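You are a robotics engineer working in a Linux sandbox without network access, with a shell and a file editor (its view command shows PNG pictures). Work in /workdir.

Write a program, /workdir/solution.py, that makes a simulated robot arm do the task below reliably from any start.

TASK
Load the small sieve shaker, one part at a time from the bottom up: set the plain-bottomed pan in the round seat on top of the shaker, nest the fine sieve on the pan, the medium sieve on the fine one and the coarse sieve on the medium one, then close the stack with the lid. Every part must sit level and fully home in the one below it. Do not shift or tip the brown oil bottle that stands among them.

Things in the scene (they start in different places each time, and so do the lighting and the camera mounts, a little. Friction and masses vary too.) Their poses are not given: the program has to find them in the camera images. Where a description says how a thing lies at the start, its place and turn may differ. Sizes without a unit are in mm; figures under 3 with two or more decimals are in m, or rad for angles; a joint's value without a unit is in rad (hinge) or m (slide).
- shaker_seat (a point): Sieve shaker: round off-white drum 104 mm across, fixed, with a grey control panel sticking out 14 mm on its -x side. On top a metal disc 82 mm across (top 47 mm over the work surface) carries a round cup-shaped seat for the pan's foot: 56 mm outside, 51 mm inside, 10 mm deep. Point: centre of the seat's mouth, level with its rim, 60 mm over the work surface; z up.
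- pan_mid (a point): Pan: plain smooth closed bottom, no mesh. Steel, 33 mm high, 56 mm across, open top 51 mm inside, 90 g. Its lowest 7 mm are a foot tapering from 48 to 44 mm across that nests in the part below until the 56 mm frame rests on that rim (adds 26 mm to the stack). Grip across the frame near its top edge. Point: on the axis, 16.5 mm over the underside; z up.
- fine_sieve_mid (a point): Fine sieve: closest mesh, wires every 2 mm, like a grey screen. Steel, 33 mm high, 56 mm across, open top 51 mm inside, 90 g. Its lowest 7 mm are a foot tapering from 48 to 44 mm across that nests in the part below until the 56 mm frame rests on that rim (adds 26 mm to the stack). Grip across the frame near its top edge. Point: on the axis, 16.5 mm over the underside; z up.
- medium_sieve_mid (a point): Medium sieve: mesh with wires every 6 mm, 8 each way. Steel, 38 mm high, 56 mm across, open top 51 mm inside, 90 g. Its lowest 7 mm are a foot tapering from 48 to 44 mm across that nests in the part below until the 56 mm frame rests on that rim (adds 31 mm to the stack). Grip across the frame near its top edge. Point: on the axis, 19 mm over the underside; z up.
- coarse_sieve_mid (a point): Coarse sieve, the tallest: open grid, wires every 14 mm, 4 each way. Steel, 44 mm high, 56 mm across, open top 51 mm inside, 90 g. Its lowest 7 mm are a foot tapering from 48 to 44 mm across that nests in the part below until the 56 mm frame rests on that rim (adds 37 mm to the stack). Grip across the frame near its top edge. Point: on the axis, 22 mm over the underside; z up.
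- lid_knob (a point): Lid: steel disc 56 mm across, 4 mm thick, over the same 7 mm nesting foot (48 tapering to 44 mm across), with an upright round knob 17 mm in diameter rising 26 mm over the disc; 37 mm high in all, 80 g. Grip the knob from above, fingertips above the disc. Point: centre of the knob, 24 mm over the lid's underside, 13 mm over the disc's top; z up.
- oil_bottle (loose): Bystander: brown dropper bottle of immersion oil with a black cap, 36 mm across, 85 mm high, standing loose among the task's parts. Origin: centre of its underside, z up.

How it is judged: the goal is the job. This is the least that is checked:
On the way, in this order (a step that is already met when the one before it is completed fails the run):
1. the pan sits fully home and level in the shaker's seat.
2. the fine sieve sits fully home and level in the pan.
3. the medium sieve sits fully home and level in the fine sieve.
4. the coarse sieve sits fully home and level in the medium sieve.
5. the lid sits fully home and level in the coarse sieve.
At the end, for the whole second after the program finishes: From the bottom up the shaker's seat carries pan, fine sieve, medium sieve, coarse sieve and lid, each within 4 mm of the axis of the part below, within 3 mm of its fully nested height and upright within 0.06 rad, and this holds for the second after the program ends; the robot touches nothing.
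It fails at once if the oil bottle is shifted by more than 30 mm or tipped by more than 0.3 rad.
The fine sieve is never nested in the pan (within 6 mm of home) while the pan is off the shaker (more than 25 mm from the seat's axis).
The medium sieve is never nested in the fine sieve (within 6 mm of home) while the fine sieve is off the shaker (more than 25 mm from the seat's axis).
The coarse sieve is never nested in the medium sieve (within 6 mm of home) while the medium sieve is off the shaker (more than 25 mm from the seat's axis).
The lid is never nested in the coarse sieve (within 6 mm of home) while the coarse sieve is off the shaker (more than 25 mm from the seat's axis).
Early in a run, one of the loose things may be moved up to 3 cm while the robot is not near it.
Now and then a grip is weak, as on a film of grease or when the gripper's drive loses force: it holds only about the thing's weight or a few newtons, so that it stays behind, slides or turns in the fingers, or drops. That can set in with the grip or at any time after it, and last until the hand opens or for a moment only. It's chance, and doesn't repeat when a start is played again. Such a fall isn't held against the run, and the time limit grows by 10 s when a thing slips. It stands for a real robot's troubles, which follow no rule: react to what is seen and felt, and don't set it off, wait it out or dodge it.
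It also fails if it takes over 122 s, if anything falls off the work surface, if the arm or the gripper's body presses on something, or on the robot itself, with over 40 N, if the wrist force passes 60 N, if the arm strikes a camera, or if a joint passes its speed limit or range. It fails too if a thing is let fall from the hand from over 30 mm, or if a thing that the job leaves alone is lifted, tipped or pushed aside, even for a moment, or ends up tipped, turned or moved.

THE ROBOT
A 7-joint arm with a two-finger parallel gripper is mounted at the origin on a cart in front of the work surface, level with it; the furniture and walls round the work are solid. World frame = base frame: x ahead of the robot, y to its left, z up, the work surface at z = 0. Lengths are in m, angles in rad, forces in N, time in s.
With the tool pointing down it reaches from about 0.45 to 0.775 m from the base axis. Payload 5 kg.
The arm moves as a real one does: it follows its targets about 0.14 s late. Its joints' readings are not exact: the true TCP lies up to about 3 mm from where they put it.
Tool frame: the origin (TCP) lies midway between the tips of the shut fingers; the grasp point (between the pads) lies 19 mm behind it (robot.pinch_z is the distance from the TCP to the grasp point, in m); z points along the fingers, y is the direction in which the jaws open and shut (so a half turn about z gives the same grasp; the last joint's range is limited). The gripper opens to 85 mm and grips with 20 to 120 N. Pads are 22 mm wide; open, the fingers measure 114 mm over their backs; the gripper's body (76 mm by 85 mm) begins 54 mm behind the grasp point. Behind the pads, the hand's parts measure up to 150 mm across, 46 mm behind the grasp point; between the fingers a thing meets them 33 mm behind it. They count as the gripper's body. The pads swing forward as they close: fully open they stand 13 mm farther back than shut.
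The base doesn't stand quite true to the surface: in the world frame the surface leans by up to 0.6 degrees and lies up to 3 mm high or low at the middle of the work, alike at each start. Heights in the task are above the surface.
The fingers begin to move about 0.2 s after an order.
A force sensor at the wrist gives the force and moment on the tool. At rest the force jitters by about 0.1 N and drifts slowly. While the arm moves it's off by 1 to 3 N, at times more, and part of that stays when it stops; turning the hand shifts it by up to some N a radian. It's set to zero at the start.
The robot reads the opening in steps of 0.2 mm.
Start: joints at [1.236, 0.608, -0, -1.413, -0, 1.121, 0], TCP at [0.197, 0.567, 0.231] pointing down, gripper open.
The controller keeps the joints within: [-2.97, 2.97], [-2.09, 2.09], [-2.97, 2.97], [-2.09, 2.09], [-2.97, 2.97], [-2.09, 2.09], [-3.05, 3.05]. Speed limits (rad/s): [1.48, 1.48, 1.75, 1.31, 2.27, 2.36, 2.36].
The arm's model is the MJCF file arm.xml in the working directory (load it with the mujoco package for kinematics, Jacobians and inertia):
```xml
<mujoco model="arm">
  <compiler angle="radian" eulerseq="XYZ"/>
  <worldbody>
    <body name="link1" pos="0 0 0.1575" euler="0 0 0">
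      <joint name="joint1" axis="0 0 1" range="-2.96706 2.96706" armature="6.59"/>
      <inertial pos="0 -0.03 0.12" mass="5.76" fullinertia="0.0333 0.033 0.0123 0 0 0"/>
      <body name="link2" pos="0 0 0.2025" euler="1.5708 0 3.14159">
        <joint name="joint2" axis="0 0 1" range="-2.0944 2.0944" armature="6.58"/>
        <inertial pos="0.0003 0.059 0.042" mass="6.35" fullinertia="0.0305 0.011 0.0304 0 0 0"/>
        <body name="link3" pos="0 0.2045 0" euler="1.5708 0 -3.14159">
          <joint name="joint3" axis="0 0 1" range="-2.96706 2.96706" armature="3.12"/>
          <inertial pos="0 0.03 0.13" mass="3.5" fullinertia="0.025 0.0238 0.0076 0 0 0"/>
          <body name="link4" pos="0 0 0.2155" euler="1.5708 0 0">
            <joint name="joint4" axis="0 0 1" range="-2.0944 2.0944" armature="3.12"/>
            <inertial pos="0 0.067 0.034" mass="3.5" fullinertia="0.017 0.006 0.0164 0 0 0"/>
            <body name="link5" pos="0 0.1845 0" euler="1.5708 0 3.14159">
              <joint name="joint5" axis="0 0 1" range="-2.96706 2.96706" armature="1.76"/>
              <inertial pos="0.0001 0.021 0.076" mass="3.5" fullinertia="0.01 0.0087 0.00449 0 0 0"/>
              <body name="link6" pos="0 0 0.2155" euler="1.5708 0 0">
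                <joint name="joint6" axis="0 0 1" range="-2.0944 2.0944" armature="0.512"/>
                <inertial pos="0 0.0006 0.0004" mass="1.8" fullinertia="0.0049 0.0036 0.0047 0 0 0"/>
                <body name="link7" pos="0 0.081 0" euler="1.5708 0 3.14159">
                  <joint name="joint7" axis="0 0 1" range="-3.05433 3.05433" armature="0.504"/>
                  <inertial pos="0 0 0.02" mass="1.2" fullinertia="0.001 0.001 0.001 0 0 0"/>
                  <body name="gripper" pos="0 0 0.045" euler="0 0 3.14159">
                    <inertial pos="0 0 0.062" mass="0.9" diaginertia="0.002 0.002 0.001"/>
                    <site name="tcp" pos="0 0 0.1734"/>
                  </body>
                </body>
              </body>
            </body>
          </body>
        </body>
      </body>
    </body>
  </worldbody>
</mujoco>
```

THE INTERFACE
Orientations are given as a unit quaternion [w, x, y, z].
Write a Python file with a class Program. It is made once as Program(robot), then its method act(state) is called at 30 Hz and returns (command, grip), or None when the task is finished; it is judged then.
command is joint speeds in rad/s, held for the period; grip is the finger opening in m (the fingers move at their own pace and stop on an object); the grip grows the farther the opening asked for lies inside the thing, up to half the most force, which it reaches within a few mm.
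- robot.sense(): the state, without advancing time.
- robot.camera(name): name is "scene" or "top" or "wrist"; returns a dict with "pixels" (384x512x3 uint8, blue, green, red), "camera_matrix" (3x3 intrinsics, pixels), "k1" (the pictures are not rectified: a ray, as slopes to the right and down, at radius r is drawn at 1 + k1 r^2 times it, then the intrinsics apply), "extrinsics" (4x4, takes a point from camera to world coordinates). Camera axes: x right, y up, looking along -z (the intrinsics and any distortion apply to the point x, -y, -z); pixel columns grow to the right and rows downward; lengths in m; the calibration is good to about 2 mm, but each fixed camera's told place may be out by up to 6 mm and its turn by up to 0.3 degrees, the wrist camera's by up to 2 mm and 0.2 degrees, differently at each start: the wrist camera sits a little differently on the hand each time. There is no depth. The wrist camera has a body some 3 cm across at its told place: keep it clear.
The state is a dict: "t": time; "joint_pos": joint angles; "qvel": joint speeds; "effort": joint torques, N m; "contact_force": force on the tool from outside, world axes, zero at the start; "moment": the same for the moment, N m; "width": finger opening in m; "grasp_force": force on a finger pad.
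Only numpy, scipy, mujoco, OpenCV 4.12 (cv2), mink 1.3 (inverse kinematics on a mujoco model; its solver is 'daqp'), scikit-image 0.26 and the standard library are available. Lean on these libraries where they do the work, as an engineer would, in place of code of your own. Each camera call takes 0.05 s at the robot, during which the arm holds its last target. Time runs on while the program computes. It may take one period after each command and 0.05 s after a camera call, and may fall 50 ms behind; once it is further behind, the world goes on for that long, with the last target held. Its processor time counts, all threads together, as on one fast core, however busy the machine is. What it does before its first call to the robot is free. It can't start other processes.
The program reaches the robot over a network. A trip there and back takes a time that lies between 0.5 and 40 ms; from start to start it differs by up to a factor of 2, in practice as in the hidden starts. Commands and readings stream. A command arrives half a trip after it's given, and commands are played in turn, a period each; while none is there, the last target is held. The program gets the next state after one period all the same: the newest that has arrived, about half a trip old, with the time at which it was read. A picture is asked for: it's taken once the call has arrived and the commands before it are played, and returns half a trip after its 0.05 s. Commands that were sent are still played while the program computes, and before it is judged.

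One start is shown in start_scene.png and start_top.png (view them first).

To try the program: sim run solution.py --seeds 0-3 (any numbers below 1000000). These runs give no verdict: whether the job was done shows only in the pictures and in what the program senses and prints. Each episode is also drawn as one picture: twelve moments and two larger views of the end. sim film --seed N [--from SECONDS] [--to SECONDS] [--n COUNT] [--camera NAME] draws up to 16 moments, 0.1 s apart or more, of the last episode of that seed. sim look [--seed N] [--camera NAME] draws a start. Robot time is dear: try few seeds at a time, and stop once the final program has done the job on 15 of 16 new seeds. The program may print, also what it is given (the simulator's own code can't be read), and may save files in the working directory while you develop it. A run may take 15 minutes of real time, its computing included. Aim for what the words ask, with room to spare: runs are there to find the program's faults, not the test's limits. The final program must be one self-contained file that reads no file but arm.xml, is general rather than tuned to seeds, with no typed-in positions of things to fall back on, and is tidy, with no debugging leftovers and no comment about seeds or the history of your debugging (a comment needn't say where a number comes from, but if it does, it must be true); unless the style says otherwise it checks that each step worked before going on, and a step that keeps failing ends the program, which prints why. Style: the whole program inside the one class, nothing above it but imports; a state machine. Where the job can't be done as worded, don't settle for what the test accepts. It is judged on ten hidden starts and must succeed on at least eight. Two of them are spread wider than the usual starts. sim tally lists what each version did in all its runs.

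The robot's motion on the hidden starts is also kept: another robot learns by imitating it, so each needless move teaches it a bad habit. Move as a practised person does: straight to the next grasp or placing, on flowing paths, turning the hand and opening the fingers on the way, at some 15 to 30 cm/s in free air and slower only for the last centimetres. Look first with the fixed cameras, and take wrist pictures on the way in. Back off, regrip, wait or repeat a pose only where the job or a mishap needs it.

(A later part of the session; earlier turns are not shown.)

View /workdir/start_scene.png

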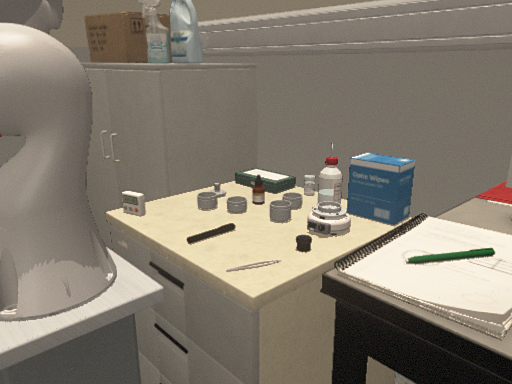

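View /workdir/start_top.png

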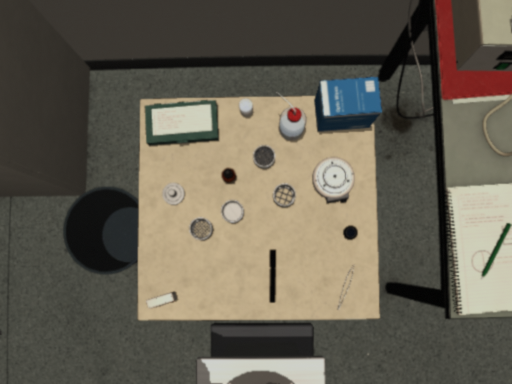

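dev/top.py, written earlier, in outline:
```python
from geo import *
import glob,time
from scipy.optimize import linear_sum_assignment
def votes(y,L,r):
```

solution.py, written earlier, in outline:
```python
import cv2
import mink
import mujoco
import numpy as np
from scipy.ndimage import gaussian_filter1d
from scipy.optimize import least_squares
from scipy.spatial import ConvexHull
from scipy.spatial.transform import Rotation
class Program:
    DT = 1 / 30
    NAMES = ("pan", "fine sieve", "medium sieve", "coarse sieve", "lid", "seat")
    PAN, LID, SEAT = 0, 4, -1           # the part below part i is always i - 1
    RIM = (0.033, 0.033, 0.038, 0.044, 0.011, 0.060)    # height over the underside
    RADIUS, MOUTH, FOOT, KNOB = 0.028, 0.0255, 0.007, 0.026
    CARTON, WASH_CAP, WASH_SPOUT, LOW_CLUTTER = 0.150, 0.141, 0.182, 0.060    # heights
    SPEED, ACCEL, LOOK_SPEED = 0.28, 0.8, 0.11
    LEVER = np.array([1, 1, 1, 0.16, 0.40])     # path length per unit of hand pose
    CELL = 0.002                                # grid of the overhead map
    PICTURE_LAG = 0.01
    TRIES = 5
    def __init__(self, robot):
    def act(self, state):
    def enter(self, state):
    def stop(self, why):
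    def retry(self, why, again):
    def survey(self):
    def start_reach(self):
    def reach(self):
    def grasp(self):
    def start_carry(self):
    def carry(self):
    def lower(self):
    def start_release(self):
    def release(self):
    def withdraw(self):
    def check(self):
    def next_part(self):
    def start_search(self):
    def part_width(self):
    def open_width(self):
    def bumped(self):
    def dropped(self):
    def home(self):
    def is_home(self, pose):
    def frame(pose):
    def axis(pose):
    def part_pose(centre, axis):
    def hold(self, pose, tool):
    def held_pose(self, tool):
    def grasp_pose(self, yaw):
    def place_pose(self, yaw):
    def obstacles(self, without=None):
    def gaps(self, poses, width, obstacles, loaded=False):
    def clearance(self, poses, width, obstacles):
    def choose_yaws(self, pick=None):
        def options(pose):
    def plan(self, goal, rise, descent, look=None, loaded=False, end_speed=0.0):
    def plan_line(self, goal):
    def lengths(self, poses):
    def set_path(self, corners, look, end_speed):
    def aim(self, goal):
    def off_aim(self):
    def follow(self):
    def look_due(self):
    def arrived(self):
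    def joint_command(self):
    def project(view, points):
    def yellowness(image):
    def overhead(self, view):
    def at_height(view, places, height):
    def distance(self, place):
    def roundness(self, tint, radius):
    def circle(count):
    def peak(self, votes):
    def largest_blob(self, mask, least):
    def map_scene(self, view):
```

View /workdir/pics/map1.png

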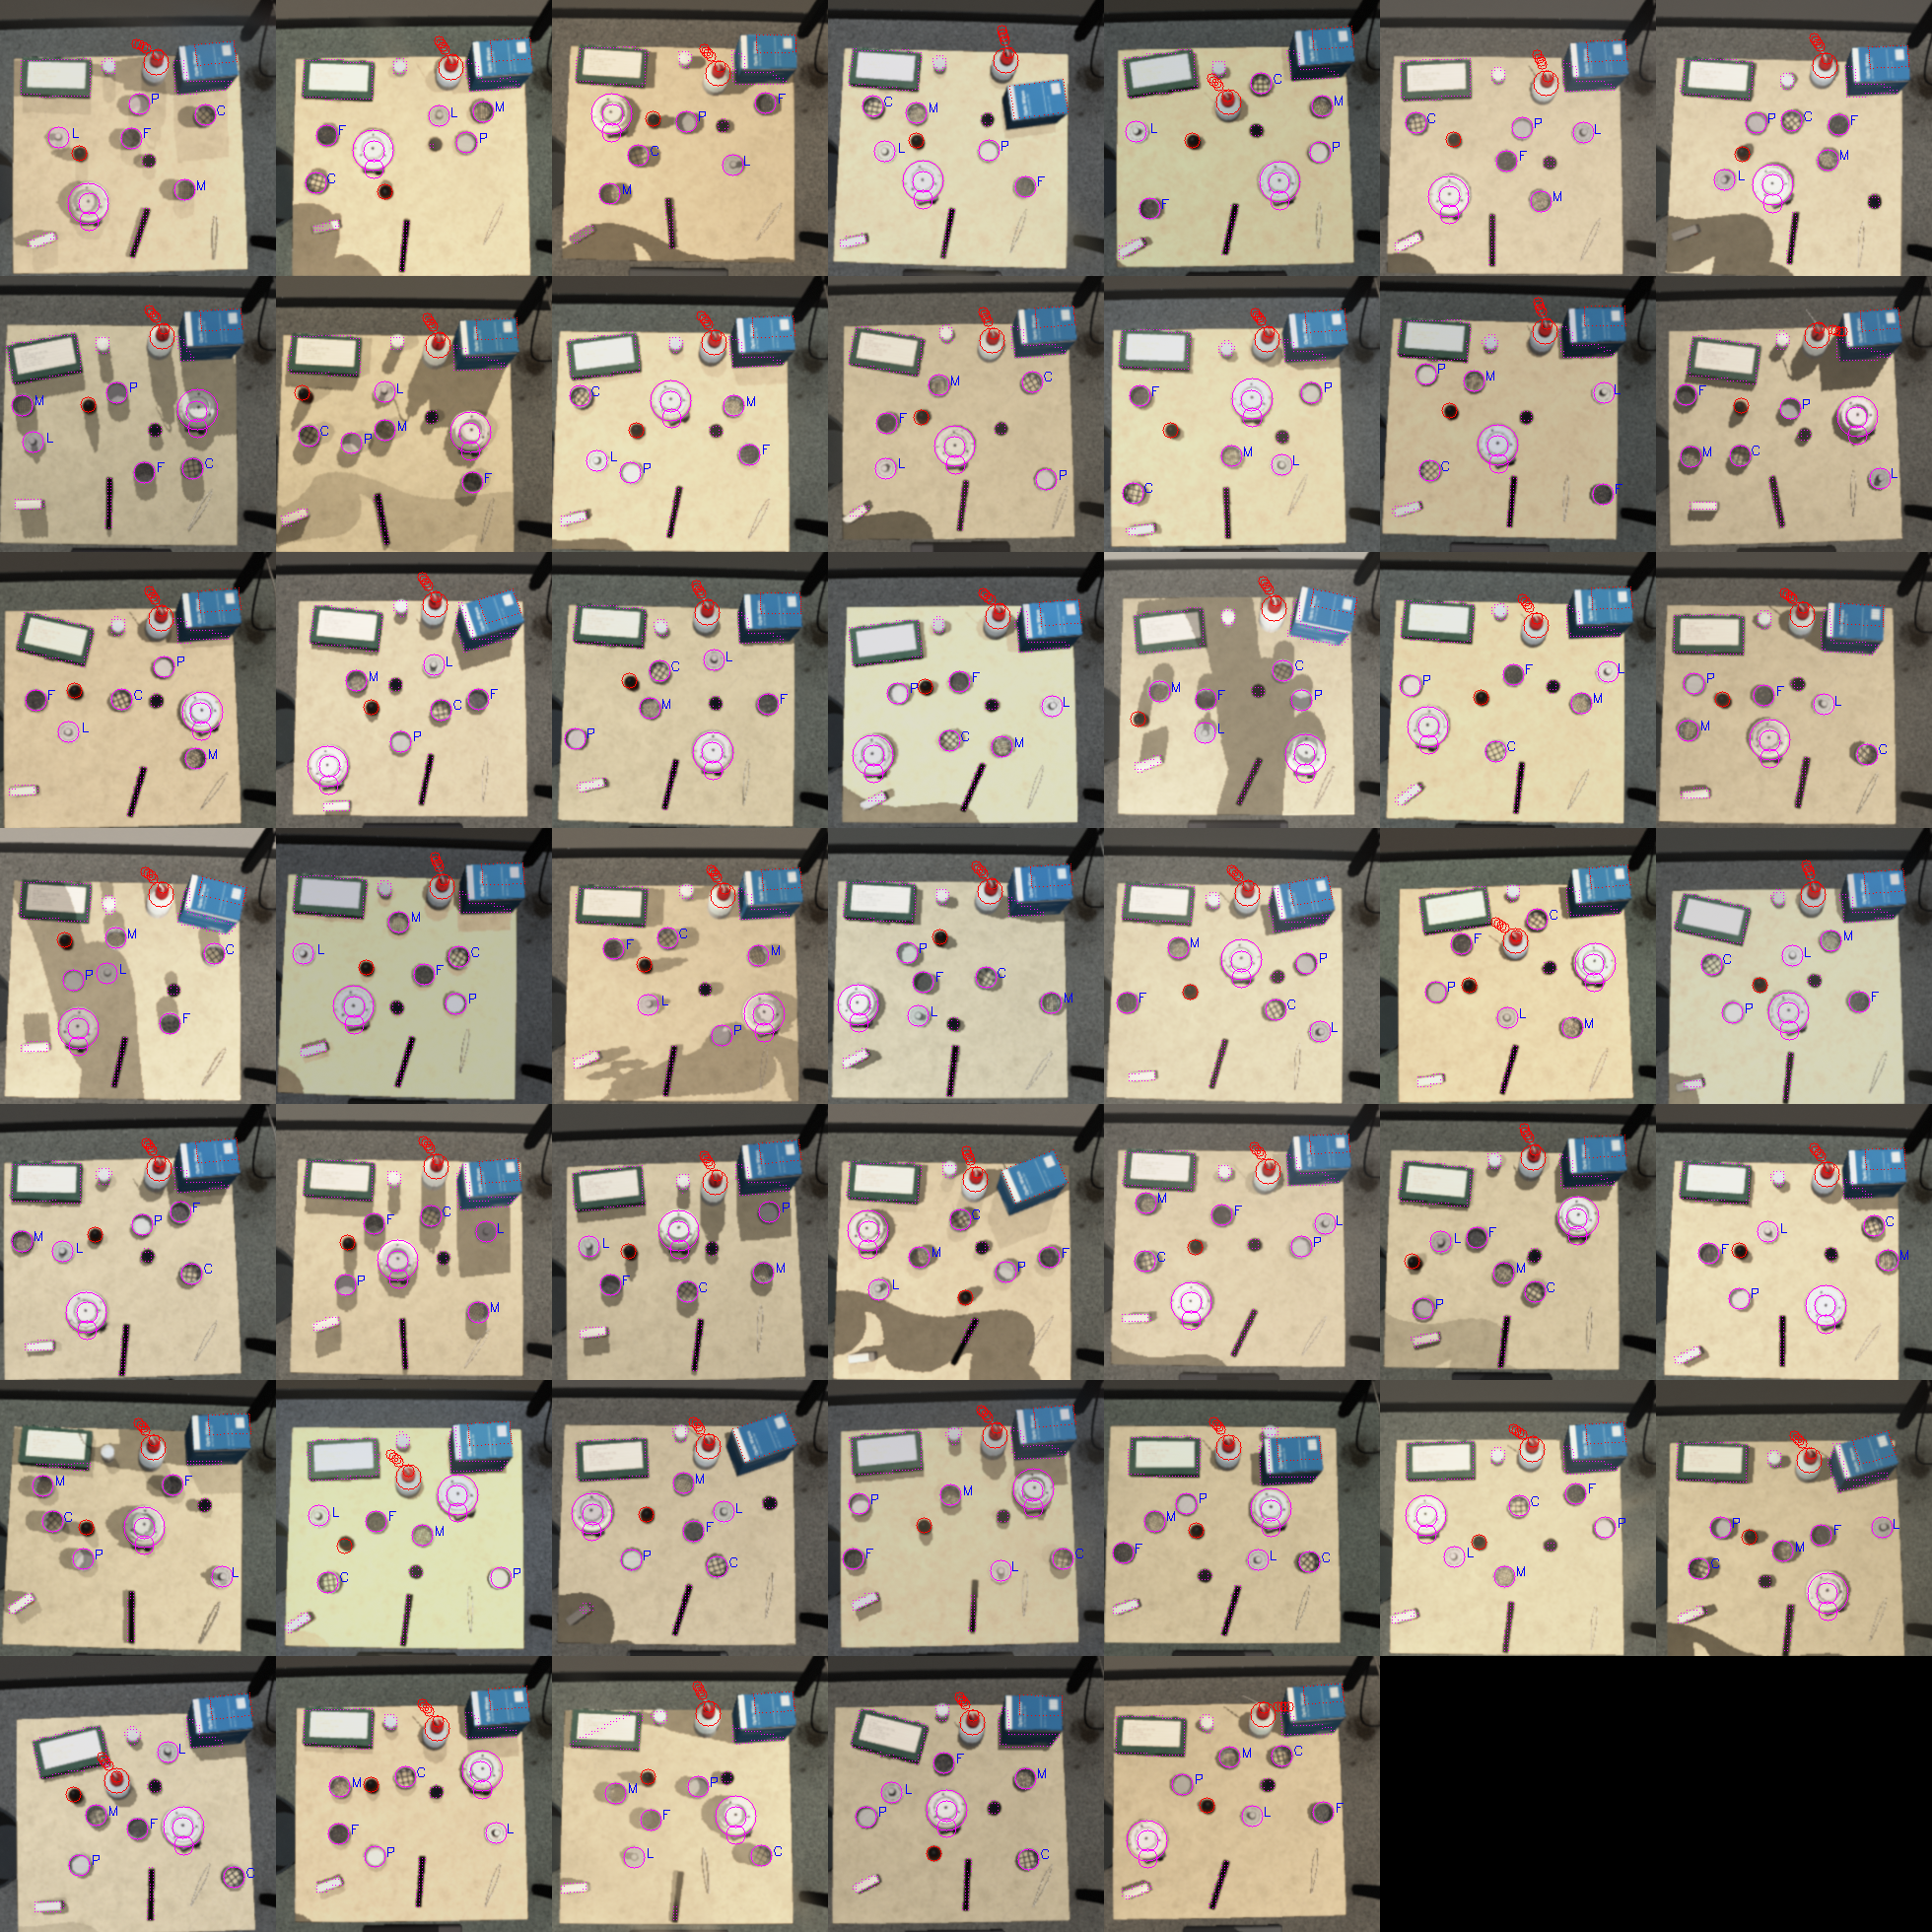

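View /workdir/pics/v0.png

View /workdir/pics/film_21_0.png

```bash
cd /workdir; cat > dev/log.py <<'E'
import sys,pickle,numpy as np
d=pickle.load(open(f'data/run_{sys.argv[1]}.pkl','rb'))
for n,l in list(zip(d['N'],d['L']))[::int(sys.argv[4]) if len(sys.argv)>4 else 1]:
    if float(sys.argv[2])<=l[0]<=float(sys.argv[3]): print(f'{l[0]:.2f}',n,(l[2:5]*1e3).round(1),l[5:7].round(2),round(l[9]*1e3,2),'F',l[10:13].round(1),'w',round(l[13]*1e3,1),'g',round(l[14],1),round(l[15]*1e3,1))
E
python dev/log.py 0 3.4 4.3; python dev/log.py 0 12.3 12.8; python dev/log.py 0 29.1 29.7
cat > dev/d.py <<'E'
import sys;sys.path.insert(0,'.')
from top import *
from solution import Program
p=Program(None);R=[]
for k,c in enumerate(D):
    p.map_scene(c);im,l,t=p.overhead(c);r=np.log((im[...,2]+8)/(im[...,1]+8));r-=np.median(r[70:-70,70:-70]);m=p.table&~p.taken
    pl,v=p.peak(r*m);R.append([k,v,(r*m*(p.distance(pl)>.035)).max(),((r>.08)&(l<.6)&(p.distance(pl)<.035)).sum(),((r>.08)&(l<.6)&m&(p.distance(pl)>.035)).sum(),l[p.distance(pl)<.003].mean()])
R=np.array(R);print(R[np.argsort(R[:,1])[:5]],R[np.argsort(-R[:,2])[:6]])
E
python dev/d.py
```

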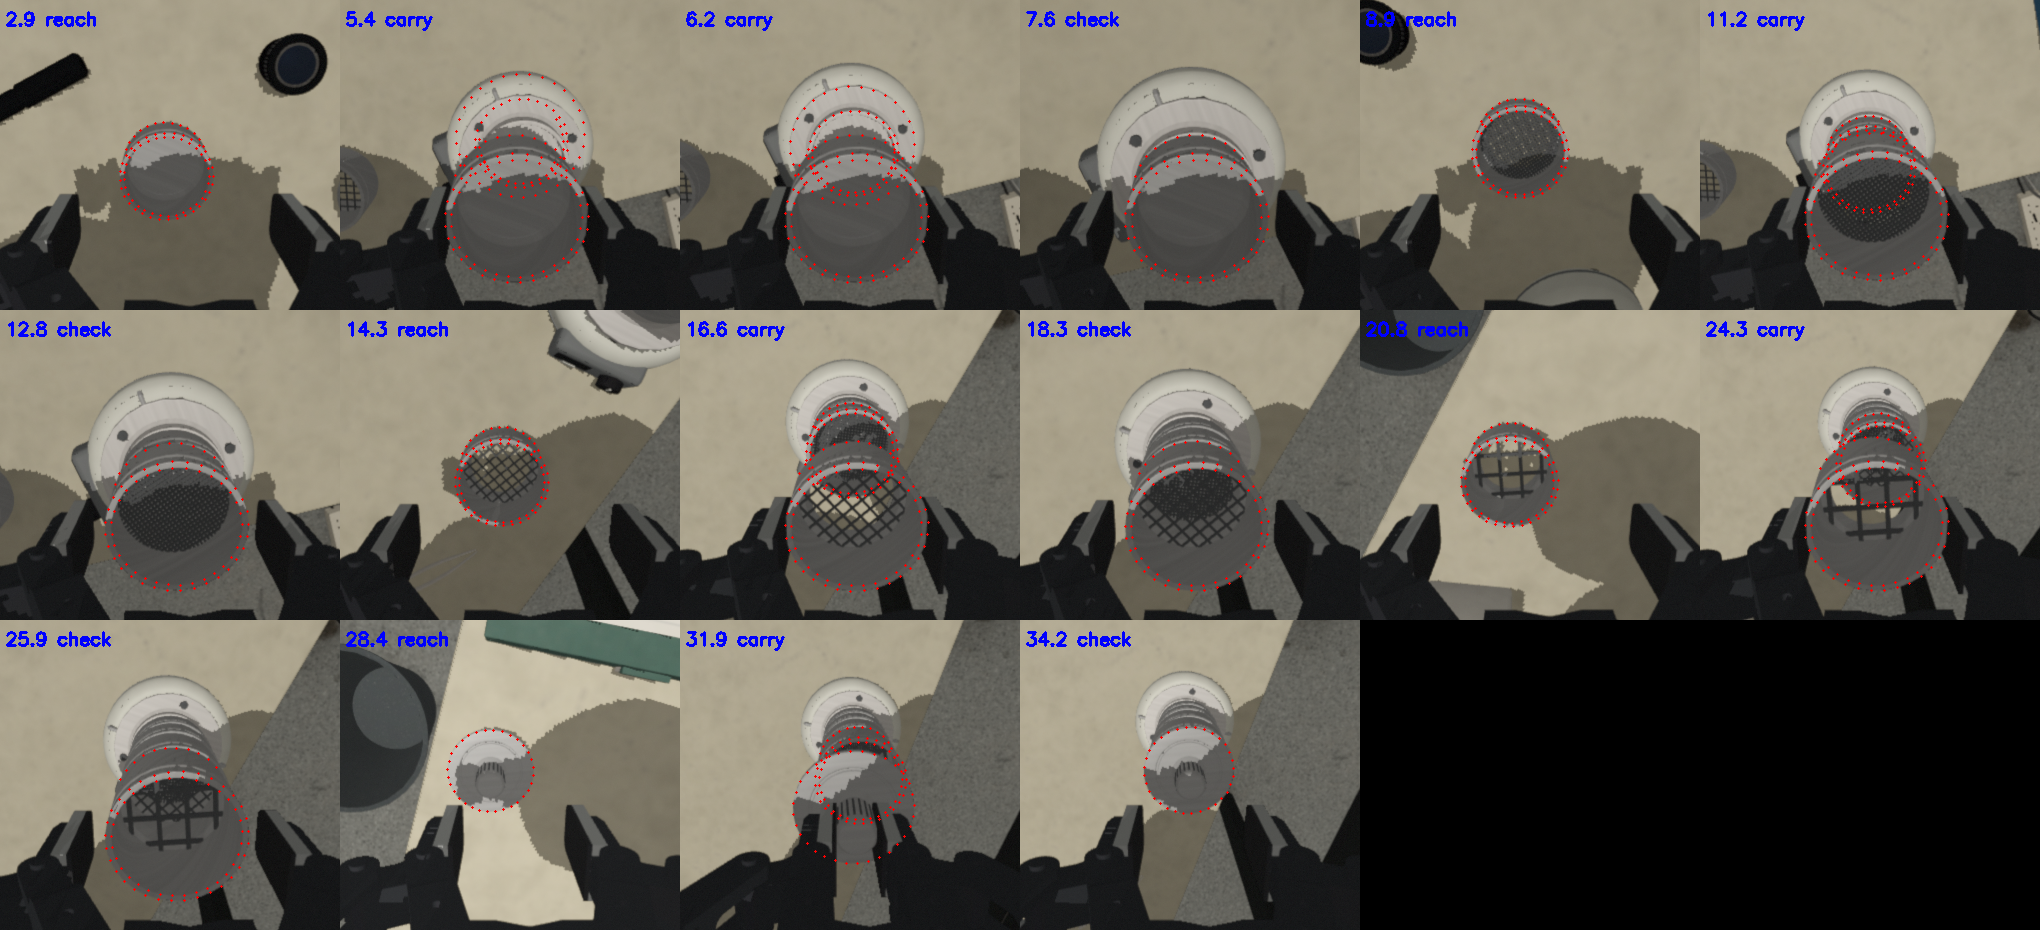

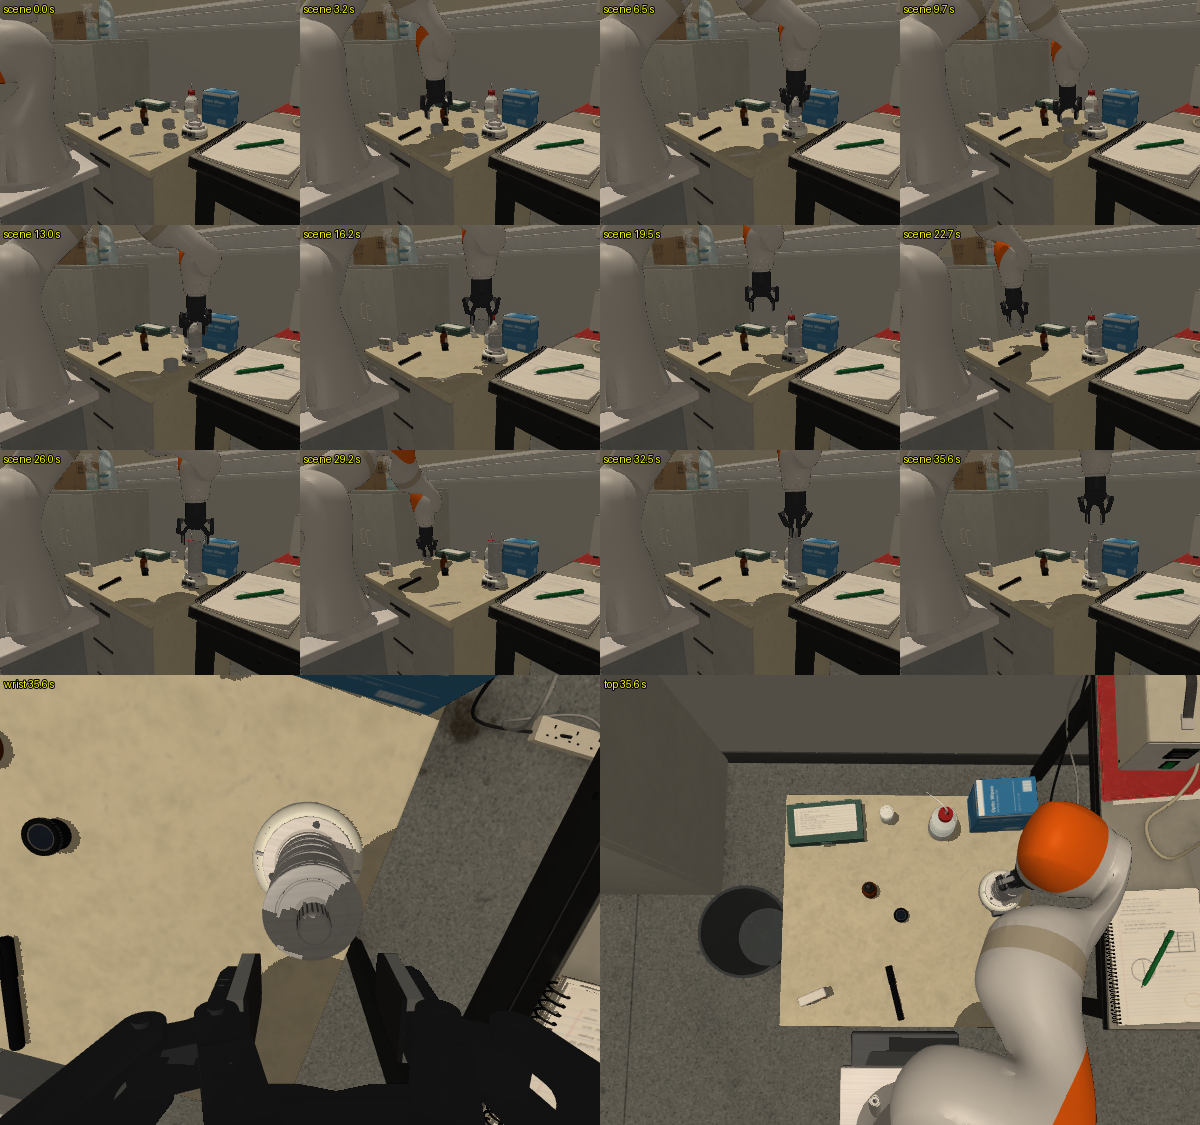

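```text
3.42 reach [420.9 -29.   13.6] [1.33 0.  ] 31.45 F [-1.1  0.   0.6] w 80.0 g 0.0 54.0
3.46 grasp [420.9 -29.   12.1] [1.33 0.  ] 27.87 F [-0.3  0.2 -0.1] w 80.0 g 0.0 54.0
3.49 grasp [420.9 -29.   11.4] [1.33 0.  ] 24.5 F [-0.1  0.9 -1.1] w 80.0 g 0.0 54.0
3.52 grasp [420.9 -29.   10.7] [1.33 0.  ] 21.45 F [ 0.3  0.1 -1.4] w 80.0 g 0.0 54.0
3.56 grasp [420.9 -29.   10.2] [1.33 0.  ] 18.77 F [ 0.2 -1.1 -1.3] w 80.0 g 0.0 54.0
3.59 grasp [420.9 -29.    9.7] [1.33 0.  ] 16.51 F [-0.7  0.4 -0.9] w 80.0 g 0.0 54.0
3.71 grasp [420.9 -29.    9.7] [1.33 0.  ] 11.81 F [-0.4 -0.4 -0.7] w 74.3 g 0.0 54.0
3.74 grasp [420.9 -29.    9.7] [1.33 0.  ] 11.19 F [-0.4 -0.2 -0.6] w 69.8 g 0.0 54.0
3.77 grasp [420.9 -29.    9.7] [1.33 0.  ] 10.78 F [-0.3 -0.1 -0. ] w 65.1 g 0.0 54.0
3.81 grasp [420.9 -29.    9.7] [1.33 0.  ] 10.43 F [-0.2 -0.  -0.5] w 60.3 g 0.0 54.0
3.84 grasp [420.9 -29.    9.7] [1.33 0.  ] 10.18 F [-4.3  0.7  2.3] w 55.4 g 1.1 54.0
3.88 grasp [420.9 -29.    9.7] [1.33 0.  ] 10.16 F [-6.   0.4 36.9] w 54.8 g 29.5 54.0
3.91 carry [420.9 -29.   10.6] [1.33 0.  ] 10.18 F [-6.4  0.5 34.6] w 54.8 g 30.3 54.0
3.94 carry [420.9 -29.   12.4] [1.33 0.  ] 10.17 F [-7.   0.5 36.4] w 54.8 g 30.4 54.0
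3.98 carry [420.9 -29.1  15. ] [1.33 0.  ] 10.16 F [-7.1  0.4 37.7] w 54.8 g 30.4 54.0
4.01 carry [420.9 -29.1  18.6] [1.33 0.  ] 10.2 F [2.7 0.  2. ] w 54.6 g 29.4 54.0
4.04 carry [420.9 -29.2  23. ] [1.33 0.  ] 10.31 F [-0.   0.1 -1.9] w 54.6 g 30.8 54.0
4.08 carry [421.1 -29.3  28.4] [1.33 0.  ] 10.93 F [-0.2 -0.2 -1.6] w 54.6 g 31.0 54.0
4.11 carry [421.4 -29.8  34.6] [1.33 0.  ] 12.22 F [ 0.1 -0.1 -2. ] w 54.6 g 31.0 54.0
4.14 carry [422.  -30.6  41.4] [1.33 0.  ] 14.26 F [-0.3 -1.3 -3. ] w 54.6 g 31.0 54.0
4.17 carry [423.  -31.9  47.4] [1.33 0.  ] 17.1 F [-0.4 -0.9 -2.3] w 54.6 g 31.0 54.0
4.21 carry [424.4 -33.8  52.9] [1.33 0.  ] 20.76 F [ 0.5 -0.1 -1.9] w 54.6 g 31.0 54.0
4.24 carry [426.3 -36.2  57.9] [1.33 0.  ] 25.25 F [-0.2 -0.3 -1.8] w 54.6 g 31.0 54.0
4.28 carry [428.7 -39.5  62.8] [1.33 0.  ] 30.43 F [-0.2  0.2 -0.7] w 54.6 g 31.0 54.0
12.30 lower [ 565.9 -223.9   87.7] [1.3 0. ] 89.25 F [-0.4  0.3 -0.9] w 54.6 g 31.6 54.0
12.33 lower [ 565.9 -223.9   87.4] [1.3 0. ] 88.97 F [-0.1  0.4 -0.5] w 54.6 g 31.6 54.0
12.37 lower [ 565.9 -223.9   87.1] [1.3 0. ] 88.7 F [-0.2  0.4 -0.9] w 54.6 g 31.6 54.0
12.40 lower [ 565.9 -223.9   86.9] [1.3 0. ] 88.43 F [-0.7  0.4 -0.9] w 54.6 g 31.6 54.0
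12.43 lower [ 565.9 -223.9   86.6] [1.3 0. ] 88.17 F [-0.5  0.3 -0.5] w 54.6 g 31.6 54.0
12.47 lower [ 565.9 -223.9   88.1] [1.3 0. ] 87.94 F [-2.4  1.2  9.9] w 54.6 g 32.6 80.0
12.50 release [ 565.9 -223.9   88.1] [1.3 0. ] 87.85 F [-3.6  1.6 16.1] w 54.6 g 33.2 80.0
12.62 release [ 565.9 -223.9   88.1] [1.3 0. ] 87.97 F [-1.9  0.9  8. ] w 54.6 g 32.5 80.0
12.65 release [ 565.9 -223.9   88.1] [1.3 0. ] 88.02 F [-0.6  0.4  3.6] w 54.6 g 32.1 80.0
12.68 release [ 565.9 -223.9   88.1] [1.3 0. ] 88.06 F [ 0.1 -0.   1.1] w 54.6 g 31.8 80.0
12.72 release [ 565.9 -223.9   88.1] [1.3 0. ] 88.07 F [-0.5  0.2 -0.4] w 56.1 g 0.1 80.0
12.75 release [ 565.9 -223.9   88.1] [1.3 0. ] 88.07 F [-0.4  0.1  0.2] w 60.3 g 0.0 80.0
12.78 check [ 565.9 -223.9   88.1] [1.3 0. ] 88.09 F [-0.3  0.2  0.1] w 65.3 g 0.0 80.0
29.20 grasp [595.7 263.3  15.5] [0.27 0.  ] 17.98 F [ 2.  -2.4 -0.6] w 39.2 g 0.0 15.0
29.23 grasp [595.7 263.3  15.5] [0.27 0.  ] 17.32 F [ 2.  -2.3 -0.9] w 34.2 g 0.0 15.0
29.27 grasp [595.7 263.3  15.5] [0.27 0.  ] 16.88 F [ 2.  -1.8  0. ] w 29.3 g 0.0 15.0
29.30 grasp [595.6 263.3  15.5] [0.27 0.  ] 16.52 F [ 1.7 -1.7  0.2] w 24.2 g 0.0 15.0
29.33 grasp [595.6 263.3  15.5] [0.27 0.  ] 16.19 F [1.4 0.2 1.9] w 19.3 g 1.2 15.0
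29.37 grasp [595.6 263.3  15.5] [0.27 0.  ] 16.0 F [-2.1 -3.2 16.1] w 15.8 g 27.2 15.0
29.40 carry [595.6 263.3  16.4] [0.27 0.  ] 16.06 F [-0.6 -2.7 13.3] w 15.6 g 32.4 15.0
29.43 carry [595.6 263.3  18.2] [0.27 0.  ] 16.05 F [-1.3 -3.  14.8] w 15.6 g 32.7 15.0
29.47 carry [595.6 263.2  20.8] [0.27 0.  ] 16.04 F [-1.4 -2.9 15.5] w 15.6 g 32.7 15.0
29.50 carry [595.6 263.2  24.4] [0.27 0.  ] 16.08 F [-0.7 -2.4 12.1] w 15.6 g 32.5 15.0
29.53 carry [595.6 263.1  28.8] [0.27 0.  ] 16.25 F [ 2.4 -0.6 -1.1] w 15.6 g 31.7 15.0
29.57 carry [595.6 262.9  34.2] [0.27 0.  ] 16.74 F [ 1.7 -1.6 -2.1] w 15.6 g 31.7 15.0
29.60 carry [595.6 262.4  40.4] [0.27 0.  ] 17.93 F [ 1.2 -0.9 -3.2] w 15.6 g 31.7 15.0
29.63 carry [595.5 261.4  47.4] [0.27 0.  ] 19.93 F [ 1.5 -1.1 -4. ] w 15.6 g 31.7 15.0
29.67 carry [595.4 259.7  54.4] [0.27 0.  ] 22.74 F [ 1.8 -1.4 -3.6] w 15.6 g 31.7 15.0
29.70 carry [595.2 257.3  61. ] [0.27 0.  ] 26.4 F [ 2.8 -1.3 -3.9] w 15.6 g 31.7 15.0
[[ 31.       0.1287   0.1131  59.       3.       0.4313]
 [ 16.       0.2192   0.1298 186.      15.       0.3762]
 [ 87.       0.2308   0.2135 161.      15.       0.3095]
 [ 89.       0.2372   0.1013 154.       0.       0.4113]
 [ 38.       0.2451   0.1351 128.       8.       0.335 ]] [[ 87.       0.2308   0.2135 161.      15.       0.3095]
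 [ 84.       0.7391   0.2132 218.      11.       0.1828]
 [  9.       0.66     0.1977 227.      19.       0.1077]
 [ 27.       0.6415   0.1912 226.       0.       0.1621]
 [ 86.       0.6922   0.1846 197.      17.       0.1729]
 [ 71.       0.7909   0.1766 268.     282.       0.1368]]
```

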